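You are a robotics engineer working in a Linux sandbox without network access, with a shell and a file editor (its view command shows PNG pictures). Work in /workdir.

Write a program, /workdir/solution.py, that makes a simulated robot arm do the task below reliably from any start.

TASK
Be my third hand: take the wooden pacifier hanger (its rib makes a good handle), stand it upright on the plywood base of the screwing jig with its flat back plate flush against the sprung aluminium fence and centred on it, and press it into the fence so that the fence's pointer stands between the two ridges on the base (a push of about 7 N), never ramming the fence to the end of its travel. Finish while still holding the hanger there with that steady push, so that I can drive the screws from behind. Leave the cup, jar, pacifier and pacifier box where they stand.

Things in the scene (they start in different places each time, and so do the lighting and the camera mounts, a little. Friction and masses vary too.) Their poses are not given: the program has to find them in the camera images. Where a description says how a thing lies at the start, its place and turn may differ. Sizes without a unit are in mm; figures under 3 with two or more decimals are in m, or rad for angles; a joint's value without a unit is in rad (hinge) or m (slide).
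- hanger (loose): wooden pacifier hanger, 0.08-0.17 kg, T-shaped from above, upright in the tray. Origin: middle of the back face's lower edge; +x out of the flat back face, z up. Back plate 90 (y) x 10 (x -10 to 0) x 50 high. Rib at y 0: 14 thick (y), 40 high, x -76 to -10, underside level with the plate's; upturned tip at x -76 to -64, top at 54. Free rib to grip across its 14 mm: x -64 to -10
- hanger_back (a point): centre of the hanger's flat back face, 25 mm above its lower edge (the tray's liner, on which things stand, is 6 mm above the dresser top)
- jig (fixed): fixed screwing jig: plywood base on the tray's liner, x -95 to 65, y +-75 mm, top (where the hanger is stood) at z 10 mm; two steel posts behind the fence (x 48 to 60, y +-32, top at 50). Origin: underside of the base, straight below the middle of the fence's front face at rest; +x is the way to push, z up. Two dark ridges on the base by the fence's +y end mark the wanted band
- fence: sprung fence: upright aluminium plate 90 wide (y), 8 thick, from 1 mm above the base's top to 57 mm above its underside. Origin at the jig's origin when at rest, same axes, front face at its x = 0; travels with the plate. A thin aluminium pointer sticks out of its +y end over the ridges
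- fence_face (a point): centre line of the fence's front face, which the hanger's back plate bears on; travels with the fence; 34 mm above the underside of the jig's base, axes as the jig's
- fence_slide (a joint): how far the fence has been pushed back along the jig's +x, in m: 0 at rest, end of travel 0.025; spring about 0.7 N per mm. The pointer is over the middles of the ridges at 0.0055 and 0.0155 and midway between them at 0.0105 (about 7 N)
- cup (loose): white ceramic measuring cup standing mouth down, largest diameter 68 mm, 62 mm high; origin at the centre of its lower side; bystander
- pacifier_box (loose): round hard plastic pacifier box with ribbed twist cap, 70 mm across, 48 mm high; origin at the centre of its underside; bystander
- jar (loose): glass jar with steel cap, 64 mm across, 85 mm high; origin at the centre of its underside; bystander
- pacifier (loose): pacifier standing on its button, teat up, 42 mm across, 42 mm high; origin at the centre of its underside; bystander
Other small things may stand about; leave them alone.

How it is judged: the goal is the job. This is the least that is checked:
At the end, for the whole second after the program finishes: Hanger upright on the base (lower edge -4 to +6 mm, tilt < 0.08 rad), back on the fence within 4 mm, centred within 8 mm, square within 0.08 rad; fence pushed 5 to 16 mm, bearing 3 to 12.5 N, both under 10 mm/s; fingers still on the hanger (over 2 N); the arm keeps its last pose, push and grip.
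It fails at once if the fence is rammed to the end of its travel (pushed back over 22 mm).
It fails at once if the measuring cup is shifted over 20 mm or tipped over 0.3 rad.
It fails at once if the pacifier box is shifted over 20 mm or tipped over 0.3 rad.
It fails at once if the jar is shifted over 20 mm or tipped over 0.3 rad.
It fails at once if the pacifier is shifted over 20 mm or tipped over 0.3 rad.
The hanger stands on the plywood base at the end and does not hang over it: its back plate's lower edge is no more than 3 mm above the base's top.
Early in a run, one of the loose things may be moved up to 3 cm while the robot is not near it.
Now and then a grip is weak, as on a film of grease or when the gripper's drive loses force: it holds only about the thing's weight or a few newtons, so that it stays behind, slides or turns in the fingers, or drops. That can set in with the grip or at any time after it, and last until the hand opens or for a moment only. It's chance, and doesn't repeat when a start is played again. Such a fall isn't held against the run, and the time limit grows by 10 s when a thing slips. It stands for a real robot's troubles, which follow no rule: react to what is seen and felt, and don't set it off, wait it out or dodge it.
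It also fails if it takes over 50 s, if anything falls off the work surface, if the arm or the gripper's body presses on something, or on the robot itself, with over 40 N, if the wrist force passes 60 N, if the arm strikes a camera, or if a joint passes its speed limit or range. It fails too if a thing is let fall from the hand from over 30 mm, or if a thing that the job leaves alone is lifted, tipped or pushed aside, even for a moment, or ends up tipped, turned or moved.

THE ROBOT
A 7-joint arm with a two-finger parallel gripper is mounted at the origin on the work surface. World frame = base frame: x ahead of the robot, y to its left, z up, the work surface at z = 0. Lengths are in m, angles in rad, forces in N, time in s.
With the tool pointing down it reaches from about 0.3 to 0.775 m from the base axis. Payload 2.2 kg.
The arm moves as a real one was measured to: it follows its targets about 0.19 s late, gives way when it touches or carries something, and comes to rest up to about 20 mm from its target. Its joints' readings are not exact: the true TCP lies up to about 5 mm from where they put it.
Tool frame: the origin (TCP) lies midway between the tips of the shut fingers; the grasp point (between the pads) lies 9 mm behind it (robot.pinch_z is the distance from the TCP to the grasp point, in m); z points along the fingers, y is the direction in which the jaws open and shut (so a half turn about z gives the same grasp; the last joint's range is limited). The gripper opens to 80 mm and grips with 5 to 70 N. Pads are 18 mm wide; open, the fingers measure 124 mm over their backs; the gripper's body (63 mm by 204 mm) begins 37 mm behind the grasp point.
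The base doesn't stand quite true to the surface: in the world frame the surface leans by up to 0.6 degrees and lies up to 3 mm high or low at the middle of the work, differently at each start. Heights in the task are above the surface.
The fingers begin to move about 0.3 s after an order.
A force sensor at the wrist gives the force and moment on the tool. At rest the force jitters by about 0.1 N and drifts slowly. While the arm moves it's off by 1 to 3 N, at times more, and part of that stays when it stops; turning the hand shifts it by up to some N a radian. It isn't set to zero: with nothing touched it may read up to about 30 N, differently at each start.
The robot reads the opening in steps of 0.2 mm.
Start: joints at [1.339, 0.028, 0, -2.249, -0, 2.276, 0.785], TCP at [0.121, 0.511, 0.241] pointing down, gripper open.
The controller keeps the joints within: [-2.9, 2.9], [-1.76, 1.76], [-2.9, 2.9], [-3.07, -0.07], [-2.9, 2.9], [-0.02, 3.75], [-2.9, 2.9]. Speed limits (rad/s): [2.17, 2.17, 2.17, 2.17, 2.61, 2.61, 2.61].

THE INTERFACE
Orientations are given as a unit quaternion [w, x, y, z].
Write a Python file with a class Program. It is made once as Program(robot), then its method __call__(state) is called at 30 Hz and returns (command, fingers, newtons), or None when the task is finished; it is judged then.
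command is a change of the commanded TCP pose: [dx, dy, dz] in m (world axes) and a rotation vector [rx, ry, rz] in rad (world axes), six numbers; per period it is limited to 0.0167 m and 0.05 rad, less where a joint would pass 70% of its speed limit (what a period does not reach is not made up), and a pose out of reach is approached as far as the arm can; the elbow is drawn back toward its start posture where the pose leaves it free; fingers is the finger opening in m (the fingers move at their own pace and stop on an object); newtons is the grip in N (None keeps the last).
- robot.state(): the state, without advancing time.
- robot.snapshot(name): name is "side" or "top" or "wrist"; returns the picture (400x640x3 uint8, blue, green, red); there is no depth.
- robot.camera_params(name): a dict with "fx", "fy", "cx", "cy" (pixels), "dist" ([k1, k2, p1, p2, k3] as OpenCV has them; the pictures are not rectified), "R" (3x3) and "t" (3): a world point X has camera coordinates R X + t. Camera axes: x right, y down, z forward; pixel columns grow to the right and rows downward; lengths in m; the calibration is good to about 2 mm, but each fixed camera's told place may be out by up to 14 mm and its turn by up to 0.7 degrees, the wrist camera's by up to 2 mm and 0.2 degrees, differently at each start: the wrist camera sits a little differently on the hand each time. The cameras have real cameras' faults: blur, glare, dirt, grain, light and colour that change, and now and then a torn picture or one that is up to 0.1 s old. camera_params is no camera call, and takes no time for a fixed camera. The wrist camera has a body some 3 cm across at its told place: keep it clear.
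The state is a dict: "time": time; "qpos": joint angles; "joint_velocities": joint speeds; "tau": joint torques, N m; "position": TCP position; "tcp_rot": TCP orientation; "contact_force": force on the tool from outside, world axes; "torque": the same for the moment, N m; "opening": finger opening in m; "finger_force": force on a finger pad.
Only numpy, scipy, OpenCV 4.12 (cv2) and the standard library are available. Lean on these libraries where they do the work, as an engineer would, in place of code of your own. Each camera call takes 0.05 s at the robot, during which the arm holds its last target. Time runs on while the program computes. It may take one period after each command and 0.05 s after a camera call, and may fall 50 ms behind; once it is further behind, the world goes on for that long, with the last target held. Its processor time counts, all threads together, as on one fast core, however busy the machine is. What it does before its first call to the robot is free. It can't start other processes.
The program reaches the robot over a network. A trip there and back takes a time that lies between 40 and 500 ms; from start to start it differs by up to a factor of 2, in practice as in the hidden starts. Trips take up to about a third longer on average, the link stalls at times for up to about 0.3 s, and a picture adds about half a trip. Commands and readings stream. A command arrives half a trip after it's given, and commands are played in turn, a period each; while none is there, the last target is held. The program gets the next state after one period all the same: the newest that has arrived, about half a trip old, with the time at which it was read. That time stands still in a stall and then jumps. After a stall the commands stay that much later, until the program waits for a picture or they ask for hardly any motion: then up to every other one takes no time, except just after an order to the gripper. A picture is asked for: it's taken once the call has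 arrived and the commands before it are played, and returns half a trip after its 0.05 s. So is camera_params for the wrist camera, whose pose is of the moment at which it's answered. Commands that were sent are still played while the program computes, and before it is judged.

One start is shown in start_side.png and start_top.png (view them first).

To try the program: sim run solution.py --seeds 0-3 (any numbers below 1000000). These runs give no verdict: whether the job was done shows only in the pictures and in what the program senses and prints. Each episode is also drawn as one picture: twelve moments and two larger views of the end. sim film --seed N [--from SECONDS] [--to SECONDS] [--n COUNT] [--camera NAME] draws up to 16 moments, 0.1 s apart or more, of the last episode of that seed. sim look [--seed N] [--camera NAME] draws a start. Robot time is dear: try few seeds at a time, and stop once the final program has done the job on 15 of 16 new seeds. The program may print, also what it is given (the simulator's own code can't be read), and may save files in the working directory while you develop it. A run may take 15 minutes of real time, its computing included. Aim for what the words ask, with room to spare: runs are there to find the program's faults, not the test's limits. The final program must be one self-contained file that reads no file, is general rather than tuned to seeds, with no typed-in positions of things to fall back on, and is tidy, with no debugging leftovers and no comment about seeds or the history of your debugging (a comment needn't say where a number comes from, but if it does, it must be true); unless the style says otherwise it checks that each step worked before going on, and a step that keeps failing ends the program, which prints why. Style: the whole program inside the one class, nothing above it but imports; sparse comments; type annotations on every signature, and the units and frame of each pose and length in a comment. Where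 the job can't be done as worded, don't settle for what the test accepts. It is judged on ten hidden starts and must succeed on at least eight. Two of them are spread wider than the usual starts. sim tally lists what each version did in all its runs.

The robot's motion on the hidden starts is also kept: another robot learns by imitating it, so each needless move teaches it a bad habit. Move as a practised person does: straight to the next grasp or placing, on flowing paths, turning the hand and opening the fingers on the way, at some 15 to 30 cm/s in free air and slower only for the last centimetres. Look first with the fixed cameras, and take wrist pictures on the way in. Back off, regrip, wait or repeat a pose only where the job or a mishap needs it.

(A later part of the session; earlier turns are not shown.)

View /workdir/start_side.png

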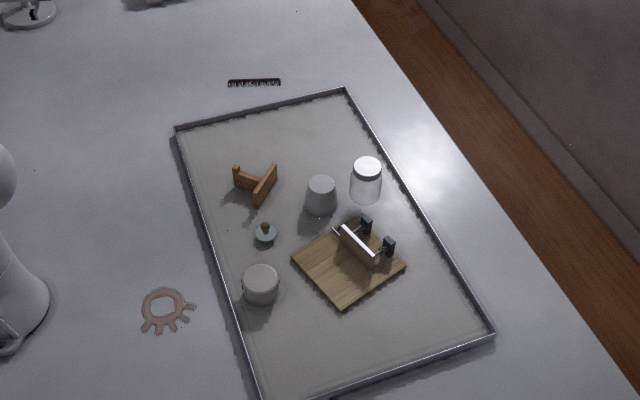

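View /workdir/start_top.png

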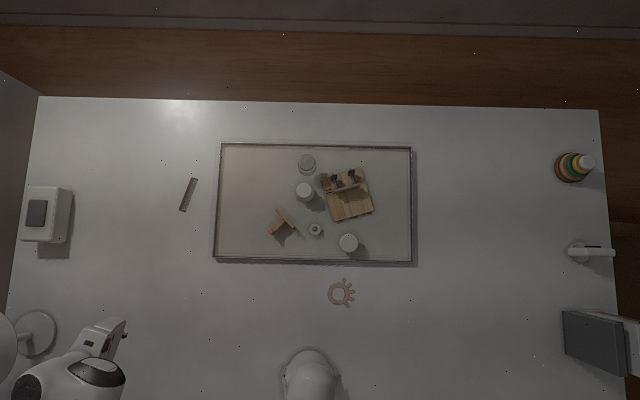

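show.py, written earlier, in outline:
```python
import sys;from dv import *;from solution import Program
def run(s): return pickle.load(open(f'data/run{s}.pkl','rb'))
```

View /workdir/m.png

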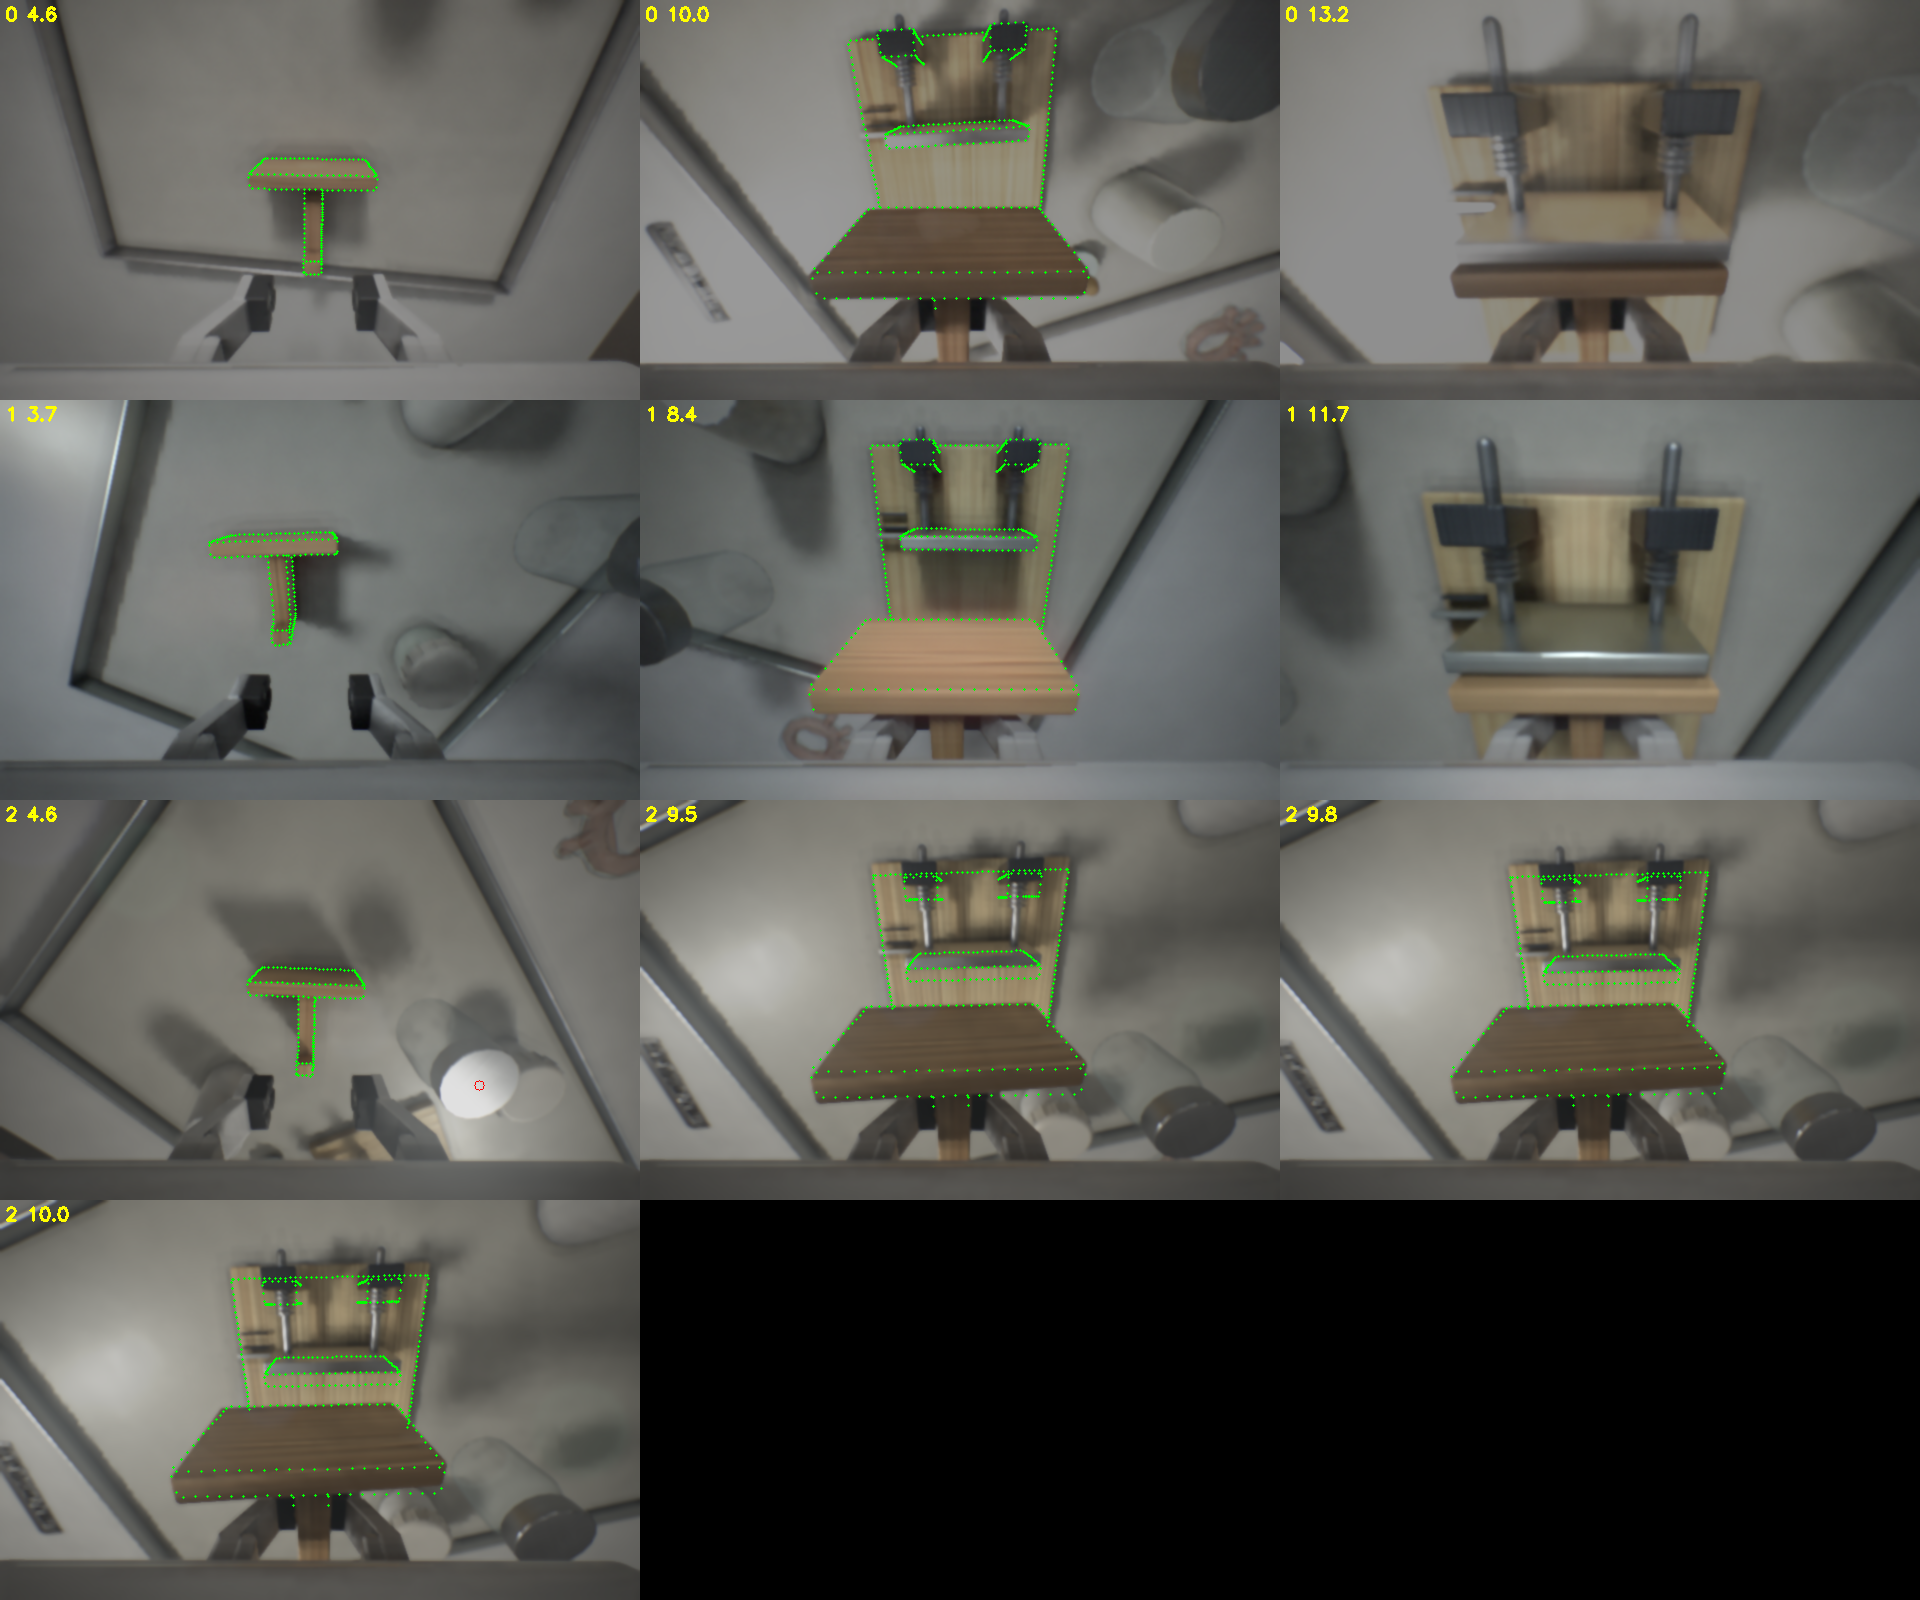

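```bash
cd /workdir; cat > ident.py <<'E'
from show import *
from scipy.spatial.transform import Rotation as Ro
DH=[(0,.333,0),(0,0,-1),(0,.316,1),(.0825,0,1),(-.0825,.384,-1),(0,0,1),(.088,0,1)]
def fk(q):
    T=np.eye(4);F=[]
    for (a,d,al),x in zip(DH,q):
        T=T@P._pose([a,0,0],0,0,al*np.pi/2)@P._pose([0,0,d],x);F.append(T)
    return T@P._pose([0,0,.107+.1034+.0088],-np.pi/4),F
def jac(q,p):
    T,F=fk(q);return np.array([np.r_[np.cross(f[:3,2],p-f[:3,3]),f[:3,2]] for f in F]).T
def ik(st,q):
    G=P._pose(st[:3],st[3],st[4],st[5]+np.pi);q=q.copy()
    for _ in range(4):
        T,_=fk(q);e=np.r_[G[:3,3]-T[:3,3],Ro.from_matrix(G[:3,:3]@T[:3,:3].T).as_rotvec()]
        i=[0,1,3,4,5,6];q[i]+=np.linalg.solve(jac(q,T[:3,3])[:,i],e)
    return q
if __name__=='__main__':
  log,pics=pickle.load(open('data/p1.pkl','rb'))
  for p,y,st in log[::200]: print((fk(st['qpos'])[0][:3,3]-st['position'])*1e3,st['qpos'][2])
  R0=np.radians([0,0])
  for p,y,st in log[90:620:9]:
    qc=ik(np.r_[p,y,0,0],st['qpos']);print('%.2f'%st['time'],(qc-ik(np.r_[log[90][0],0,0,0],st['qpos']))*1e3,(st['qpos']-qc)*1e3,st['qpos'][2]*1e3,st['tau'])
  L,V=run(0);print([round(l['st']['qpos'][2],3) for l in L[::15]])
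E
python3 ident.py
```

```text
[ 0. -0.  0.] 9.743869497826218e-05
[-0. -0.  0.] -0.164003312427411
[-0. -0.  0.] -0.043906867411186656
[-0. -0.  0.] -0.01891272428367602
2.98 [0. 0. 0. 0. 0. 0. 0.] [  4.2  -7.6   0.  -24.6  -0.3  31.2 -16.7] -342.07968484235454 [ -1.4 -40.6  -2.5  23.3  -0.2   1.6   0.5]
3.27 [0. 0. 0. 0. 0. 0. 0.] [  2.8  -3.5   0.  -21.    7.3  29.5 -19.9] -306.96367841744166 [ -1.3 -41.3  -2.   23.4  -0.3   1.6   0.5]
3.75 [ 0.1  2.8  0.  -1.7  1.2  4.4 -0.8] [  1.9  -2.    0.  -14.9   7.6  23.4 -19.7] -262.9024836044145 [ -1.2 -41.9  -1.5  23.4  -0.3   1.6   0.5]
4.06 [  2.2  59.1   0.  -27.5  25.   83.8 -15.9] [  0.1 -55.2   0.   11.5 -13.7 -56.7  -5.8] -243.8398696157649 [ -1.5 -39.4  -1.3  21.4  -0.3   2.2   0.5]
4.35 [  5.5 151.5   0.  -43.   59.6 188.4 -38. ] [  -3.2  -94.5    0.    17.1  -34.3 -115.6    7.4] -212.5657938383951 [ -1.3 -40.7  -1.1  20.5   0.1   2.9   0.5]
4.65 [  5.5 175.1   0.  -43.5  59.2 213.6 -37.8] [  0.3 -17.7   0.    4.7 -18.4 -37.2  -2.7] -178.53296124921482 [ -1.4 -46.3  -1.4  21.3   0.2   3.    0.5]
4.96 [  4.9 174.5   0.  -43.7  52.6 214.3 -33.6] [  0.8   8.7   0.    5.1  -2.8 -12.4 -12.5] -158.60629687872404 [ -1.3 -45.6  -0.9  20.8  -0.4   2.9   0.5]
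5.25 [  4.5 174.1   0.  -43.9  47.8 214.8 -30.6] [  0.5   9.8   0.    5.3   1.4 -10.9 -14.7] -144.2868278012607 [ -1.4 -45.8  -0.7  20.9  -0.4   2.9   0.5]
5.55 [  4.1 173.8   0.  -44.   43.3 215.2 -27.7] [  0.6  10.7   0.    5.5   1.7 -10.3 -14.8] -130.63072448683843 [ -1.4 -46.   -0.5  21.   -0.4   2.9   0.5]
6.03 [ -5.3 156.2   0.  -69.3  36.7 223.6 -33.7] [  9.4  28.9   0.   30.9   4.4 -17.8  -6.4] -116.35175452083695 [ -1.4 -46.1  -0.2  21.   -0.4   2.9   0.6]
6.33 [ -78.1   37.1    0.  -235.4   21.2  271.8 -102.9] [ 70.6 143.6   0.  190.1  13.6 -62.7  62.2] -112.07475556221463 [ -3.  -47.5  -1.4  18.8  -0.4   2.9  -0. ]
6.64 [-228.7 -138.1    0.  -452.6   -6.5  315.3 -239.3] [140.5 222.8   0.  268.7  26.7 -65.7 150.5] -114.04850097763281 [ -2.1 -44.7  -2.1  18.7  -0.5   2.9  -0.7]
6.94 [-377.8 -261.7    0.  -578.8  -40.2  320.8 -369.8] [130.5 172.5   0.  185.1  32.9 -37.5 136.6] -153.76549229977988 [  0.  -37.4  -0.1  18.5  -0.6   2.9  -0.6]
7.23 [-428.2 -297.8    0.  -609.1  -62.9  318.  -409.1] [ 43.2  74.2   0.   76.5  19.8 -27.   57.7] -195.54899266636644 [  0.7 -32.2   0.9  18.6  -0.6   2.9  -0.5]
7.53 [-428.2 -298.4    0.  -609.3  -64.5  318.  -408.6] [  3.4  27.6   0.   30.3  11.4 -24.5  21. ] -200.35381860336744 [ -0.9 -31.2   0.5  18.4  -0.5   2.9  -0.5]
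7.83 [-428.7 -298.1    0.  -609.3  -62.8  317.9 -409.6] [  5.7  26.6   0.   27.   10.5 -22.3  20.4] -195.0642998656631 [ -1.6 -31.4   0.6  18.3  -0.5   2.9  -0.5]
8.13 [-430.4 -297.3    0.  -609.2  -57.5  317.5 -412.9] [  5.9  26.8   0.   27.1  10.8 -22.1  19. ] -178.91321490286094 [ -1.5 -31.5   0.7  18.3  -0.5   2.9  -0.5]
8.69 [-432.8 -293.6    0.  -609.5  -48.5  320.  -418.5] [  5.3  24.5   0.   27.5  10.8 -24.8  17.2] -153.48603894141618 [ -1.4 -31.7   0.8  18.4  -0.5   2.9  -0.4]
8.99 [-431.8 -243.1    0.  -615.6  -30.8  375.5 -430.8] [  3.7 -25.5   0.   30.7  -3.4 -75.2  27.2] -145.29093699117902 [ -1.5 -30.    0.8  17.8  -0.4   2.9  -0.4]
9.29 [-429.7 -167.5    0.  -617.6   -3.   451.4 -450.2] [  1.  -78.8   0.    8.4 -24.8 -96.9  42.5] -131.00616396977784 [ -1.5 -28.6   0.9  17.4   0.1   2.9  -0.5]
9.59 [-430.9 -148.3    0.  -616.9    3.8  469.4 -454.6] [  3.  -23.5   0.    1.5 -24.6 -38.9  42.4] -115.33941332800933 [ -1.5 -32.1   0.6  17.4   0.4   2.9  -0.5]
9.89 [-432.5 -148.2    0.  -616.9    3.5  469.4 -454. ] [  3.9  -0.7   0.    1.6 -19.5 -18.4  38.8] -104.7284056992255 [ -1.5 -31.9   0.7  17.1   0.2   2.9  -0.5]
10.19 [-433.7 -148.1    0.  -616.9    3.2  469.3 -453.5] [  4.   -0.5   0.    1.6 -15.7 -17.6  36. ] -96.66891173352244 [ -1.5 -31.9   0.7  17.1   0.1   2.9  -0.5]
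10.50 [-434.8 -148.1    0.  -616.9    2.9  469.3 -453.1] [  4.3  -0.3   0.    1.6 -12.1 -17.5  33.4] -89.22155563791159 [ -1.5 -32.    0.8  17.1  -0.    2.9  -0.5]
10.98 [-434.1 -141.9    0.  -607.2    3.5  465.6 -451.4] [  2.6  -6.2   0.   -8.1  -9.3 -13.7  29.6] -81.64942112242079 [ -1.5 -32.    0.9  17.3  -0.1   2.9  -0.5]
11.28 [-434.9 -141.9    0.  -607.2    3.2  465.6 -451.1] [  4.6  -6.1   0.   -7.9  -6.8 -13.2  27.8] -76.52189715254232 [ -1.5 -31.9   0.8  17.8  -0.2   2.9  -0.4]
11.58 [-435.5 -141.9    0.  -607.2    3.1  465.6 -450.8] [  4.6  -6.    0.   -7.8  -4.7 -13.2  26.3] -72.19625239793659 [ -1.5 -31.9   0.9  17.8  -0.3   2.9  -0.4]
11.89 [-434.5 -135.7    0.  -597.4    3.5  461.9 -449.2] [  2.9 -12.    0.  -17.5  -3.   -9.5  23.3] -67.37909870404356 [ -1.5 -31.9   0.9  17.8  -0.4   2.9  -0.4]
12.18 [-435.2 -135.7    0.  -597.5    3.2  461.9 -448.8] [  4.4 -12.    0.  -13.4  -0.7  -9.5  21.6] -62.679575987863764 [ -1.5 -31.4   0.9  17.7  -0.4   2.7  -0.3]
12.48 [-435.8 -135.7    0.  -597.5    3.   461.9 -448.6] [  4.7 -11.9   0.  -12.5   1.2  -9.6  20.3] -58.89779824340639 [ -1.5 -31.5   1.   17.8  -0.5   2.7  -0.3]
12.78 [-430.6 -115.4    0.  -564.7    4.5  449.4 -443.7] [ -0.9 -32.2   0.  -45.2   1.2   2.9  14.5] -55.558403346183994 [ -1.5 -31.5   1.   17.9  -0.6   2.7  -0.3]
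13.08 [-431.3 -115.4    0.  -564.7    4.1  449.4 -443.2] [  3.6 -20.8   0.  -25.1   3.9   2.9  12.5] -50.323631033018785 [ -1.6 -31.8   0.9  17.6  -0.5   2.2  -0.2]
13.38 [-431.6 -115.4    0.  -564.7    4.   449.4 -443. ] [  4.5 -11.6   0.  -16.4   4.8   2.9  11.7] -48.267772436449 [ -1.5 -32.3   1.   18.1  -0.6   2.3  -0.2]
13.68 [-433.6 -121.5    0.  -574.6    3.4  453.2 -444.3] [ 5.9 -5.4  0.  -6.3  5.4 -1.  12.4] -46.18399970300945 [ -1.5 -32.2   1.1  18.   -0.6   2.3  -0.2]
13.99 [-433.9 -121.5    0.  -574.6    3.3  453.2 -444.2] [ 4.4 -5.3  0.  -6.3  5.1 -0.9 11.8] -44.6114807251771 [ -1.4 -32.3   1.1  17.3  -0.6   2.3  -0.2]
14.29 [-434.1 -121.4    0.  -574.6    3.1  453.2 -444. ] [ 4.1 -5.3  0.  -6.3  5.3 -1.  11.1] -42.68984831775608 [ -1.5 -32.3   1.1  17.3  -0.6   2.3  -0.2]
14.59 [-440.2 -141.7    0.  -607.2    1.7  465.6 -448.8] [  9.9  15.    0.   26.3   6.8 -13.4  15.4] -40.90617025231129 [ -1.6 -32.3   1.   16.7  -0.6   2.3  -0.2]
14.89 [-440.2 -141.7    0.  -607.2    1.7  465.6 -448.8] [  4.3  15.    0.   18.    5.2 -13.3  15.4] -40.83884196226066 [ -1.3 -33.3   1.2  16.4  -0.6   2.6  -0.3]
15.18 [-440.4 -141.7    0.  -607.2    1.7  465.6 -448.8] [  4.4  15.    0.   17.2   5.4 -13.4  15.1] -39.82759003481378 [ -1.5 -33.2   1.1  16.2  -0.6   2.6  -0.3]
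15.48 [-434.6 -143.5    0.  -610.1    1.5  466.7 -442.7] [ -1.3  16.8   0.   20.1   5.7 -14.5   8.7] -38.59710415725408 [ -1.4 -33.2   1.2  16.1  -0.6   2.6  -0.2]
15.78 [-435.3 -143.5    0.  -610.1    1.3  466.7 -442.4] [  3.3  16.9   0.   19.2   7.7 -14.5   7.1] -34.054962679553626 [ -1.4 -33.3   1.   16.1  -0.6   2.6  -0.1]
16.08 [-435.4 -143.5    0.  -610.1    1.3  466.7 -442.4] [  3.8  16.9   0.   19.1   7.7 -14.5   7. ] -33.684578362636195 [ -1.4 -33.3   1.1  16.1  -0.6   2.6  -0.1]
16.38 [-415.6 -149.3    0.  -619.5    1.   470.2 -422.4] [-15.9  22.7   0.   28.4   7.9 -18.  -13.1] -33.52097023892354 [ -1.2 -33.4   1.4  16.   -0.6   2.6  -0.1]
16.68 [-417.6 -149.3    0.  -619.5    0.6  470.2 -421.6] [ -1.5  22.8   0.   24.4  14.2 -18.  -17.7] -19.93005069423526 [ -0.9 -33.8   0.8  16.1  -0.5   2.8   0.4]
16.99 [-417.7 -149.3    0.  -619.5    0.6  470.2 -421.6] [ -0.5  22.8   0.   23.9  14.7 -18.  -18. ] -18.93301223894587 [ -0.7 -33.8   1.   16.1  -0.5   2.8   0.3]
17.28 [-443.5 -141.6    0.  -607.2    0.8  465.6 -447.5] [ 25.3  15.2   0.   11.7  14.5 -13.4   7.8] -18.932169135187067 [ -1.2 -33.8   0.6  16.2  -0.5   2.8   0.3]
17.58 [-443.5 -141.6    0.  -607.2    0.8  465.6 -447.5] [  9.6  15.2   0.   11.7  13.6 -13.4   7.8] -18.956104119455873 [ -0.9 -33.7   0.4  16.9  -0.6   2.8  -0.3]
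17.88 [-443.5 -141.6    0.  -607.2    0.8  465.6 -447.5] [  7.2  15.2   0.   11.7  13.3 -13.4   7.8] -18.9259719642528 [ -1.2 -33.7   0.2  16.9  -0.6   2.8  -0.2]
18.18 [-443.5 -149.4    0.  -607.5    0.4  458.2 -447.1] [ 7.3 22.9  0.  12.  13.5 -6.   7.5] -18.936299024979757 [ -1.3 -33.8   0.2  17.   -0.6   2.8  -0.2]
18.48 [-443.5 -149.4    0.  -607.5    0.4  458.2 -447.1] [ 7.3 21.5  0.  12.  13.3 -6.   7.5] -18.91443920223507 [ -1.3 -34.2   0.3  17.2  -0.6   2.7  -0.2]
18.78 [-443.5 -149.4    0.  -607.5    0.4  458.2 -447.1] [ 7.3 20.9  0.  12.  13.1 -6.   7.5] -18.903407568879892 [ -1.3 -34.2   0.3  17.2  -0.6   2.7  -0.2]
19.08 [-443.8 -174.7    0.  -608.    -1.   433.3 -446.2] [ 7.5 46.1  0.  12.5 14.3 18.8  6.5] -18.920511229550304 [ -1.3 -34.6   0.3  17.4  -0.6   2.6  -0.2]
19.38 [-443.8 -174.7    0.  -608.    -1.   433.3 -446.2] [ 7.5 29.2  0.  12.5 14.  18.8  6.5] -18.91233765181485 [ -1.3 -33.3   0.4  16.6  -0.6   1.6  -0.2]
19.69 [-443.8 -174.7    0.  -608.    -1.   433.3 -446.2] [ 7.5 25.6  0.  12.5 13.8 18.8  6.5] -18.903897248342883 [ -1.4 -33.6   0.4  16.9  -0.6   1.7  -0.2]
19.98 [-443.5 -141.6    0.  -607.2    0.8  465.6 -447.5] [  7.2  -7.4   0.   11.7  11.9 -13.4   7.8] -18.92759457867796 [ -1.4 -33.1   0.4  16.5  -0.6   1.8  -0.2]
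20.28 [-443.5 -141.6    0.  -607.2    0.8  465.6 -447.5] [  7.2  -1.8   0.    6.6  11.9 -13.4   7.8] -18.926688127717178 [ -1.4 -31.9   0.4  16.5  -0.6   2.6  -0.2]
20.58 [-443.5 -141.6    0.  -607.2    0.8  465.6 -447.5] [  7.2   0.4   0.    6.6  11.9 -13.4   7.8] -18.90933946546132 [ -1.4 -31.8   0.4  16.4  -0.6   2.5  -0.2]
20.88 [-443.5 -142.1    0.  -607.2    0.8  465.2 -460.6] [  7.2   0.9   0.    6.6  11.9 -13.   20.9] -18.903697834934523 [ -1.5 -31.8   0.4  16.4  -0.6   2.5  -0.2]
21.18 [-443.5 -146.     0.  -607.4    0.6  461.4 -580.1] [  7.3   4.8   0.    6.8   6.7  -9.3 134.4] -18.929398778882152 [ -1.5 -31.9   0.9  16.5  -0.6   2.5  -0.6]
[np.float64(0.0), np.float64(-0.006), np.float64(-0.118), np.float64(-0.272), np.float64(-0.44), np.float64(-0.606), np.float64(-0.726), np.float64(-0.582), np.float64(-0.417), np.float64(-0.348), np.float64(-0.244), np.float64(-0.209), np.float64(-0.177), np.float64(-0.173), np.float64(-0.157), np.float64(-0.157), np.float64(-0.157), np.float64(-0.157), np.float64(-0.151), np.float64(-0.133), np.float64(-0.098), np.float64(-0.079), np.float64(-0.068), np.float64(-0.057), np.float64(-0.049), np.float64(-0.044), np.float64(-0.04)]
```

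```bash
cd /workdir; cat > id2.py <<'E'
from ident import *
from scipy.optimize import least_squares
W=np.array([1,1,1,.2,.2,.2])
def prep(t,C,M,Q,ok):
    clk=t.copy()
    for i in range(1,len(t)): clk[i]=max(clk[i-1]+1/30,t[i])
    Js=[]
    for q,m in zip(Q,M):
        J=jac(q,m[:3]);c,s=np.cos(m[3]),np.sin(m[3]);E=np.array([[0,0,1],[-s,c,0],[c,s,0]]);J[3:]=E@J[3:];Js.append(J)
    return t,clk,C,M,np.array(Js),ok
D=[]
for s in (0,1,2):
    L,V=run(s);L=[l for l in L if 'touch' not in l['ph'] and 'press' not in l['ph'] and l['ph']]
    D.append(prep(np.array([l['st']['time'] for l in L]),np.array([l['sent'] for l in L]),np.array([l['meas'] for l in L]),[l['st']['qpos'] for l in L],None))
log,pics=pickle.load(open('data/p1.pkl','rb'));log=log[:600]
def stz(st): P.state=st;return P._stance(P._tool(),0.)
D.append(prep(np.array([s['time'] for p,y,s in log]),np.array([np.r_[p,y,0,0] for p,y,s in log]),np.array([stz(s) for p,y,s in log]),[s['qpos'] for p,y,s in log],None))
PI=[np.linalg.pinv(d[4]) for d in D]
def res(a,split=False):
    out=[]
    for k,(t,clk,C,M,Js,ok) in enumerate(D):
        U=np.array([np.interp(t-a[k],clk,c) for c in C.T]).T
        x=U[0].copy();b=np.zeros(7);o=[]
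        for i in range(len(t)):
            dt=t[i]-t[i-1] if i else 0
            dx=(U[i]-x)*(1-np.exp(-dt/abs(a[4])));x=x+dx;dq=PI[k][i]@dx
            b=np.clip(b+dq,-a[5:12]/1e3,a[5:12]/1e3)
            o.append((x-Js[i]@(b-a[12:19]/1e3)-M[i])*W*1e3)
        out.append(np.array(o))
    return out if split else np.r_[np.concatenate(out).ravel(),.3*a[12:19]]
r=least_squares(res,np.r_[[.17]*4,.06,4,13,12,15,8,16,19,np.zeros(7)],loss='soft_l1',f_scale=1.5,diff_step=None,max_nfev=25,x_scale=np.r_[[.01]*5,[1]*14])
np.set_printoptions(precision=3);print(r.x)
for o in res(r.x,True): print(np.median(o,0),np.percentile(np.abs(o),80,axis=0))
for s in (0,1,2): print(run(s)[0][0]['st']['time'])
E
python3 id2.py
```

```text
[ 0.262  0.247  0.229  0.204  0.077 -1.54  10.171  0.615 12.336  4.111 16.21  16.21   0.     9.769  0.607  4.062  0.425  1.533  3.561]
[-0.146 -1.358  1.912  0.44   1.364 -1.15 ] [7.113 8.176 5.013 4.583 2.988 2.63 ]
[-1.181  0.84  -0.987 -0.495  2.648 -0.221] [6.05  5.148 6.104 2.13  4.016 1.891]
[-0.334  1.075 -1.634 -0.149  1.756  0.029] [5.631 2.9   5.119 1.714 3.203 1.965]
[-0.616 -1.405 -0.235  0.31   0.334 -0.765] [6.085 3.221 3.885 3.212 2.077 1.256]
0.025
0.0333
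0.025
```

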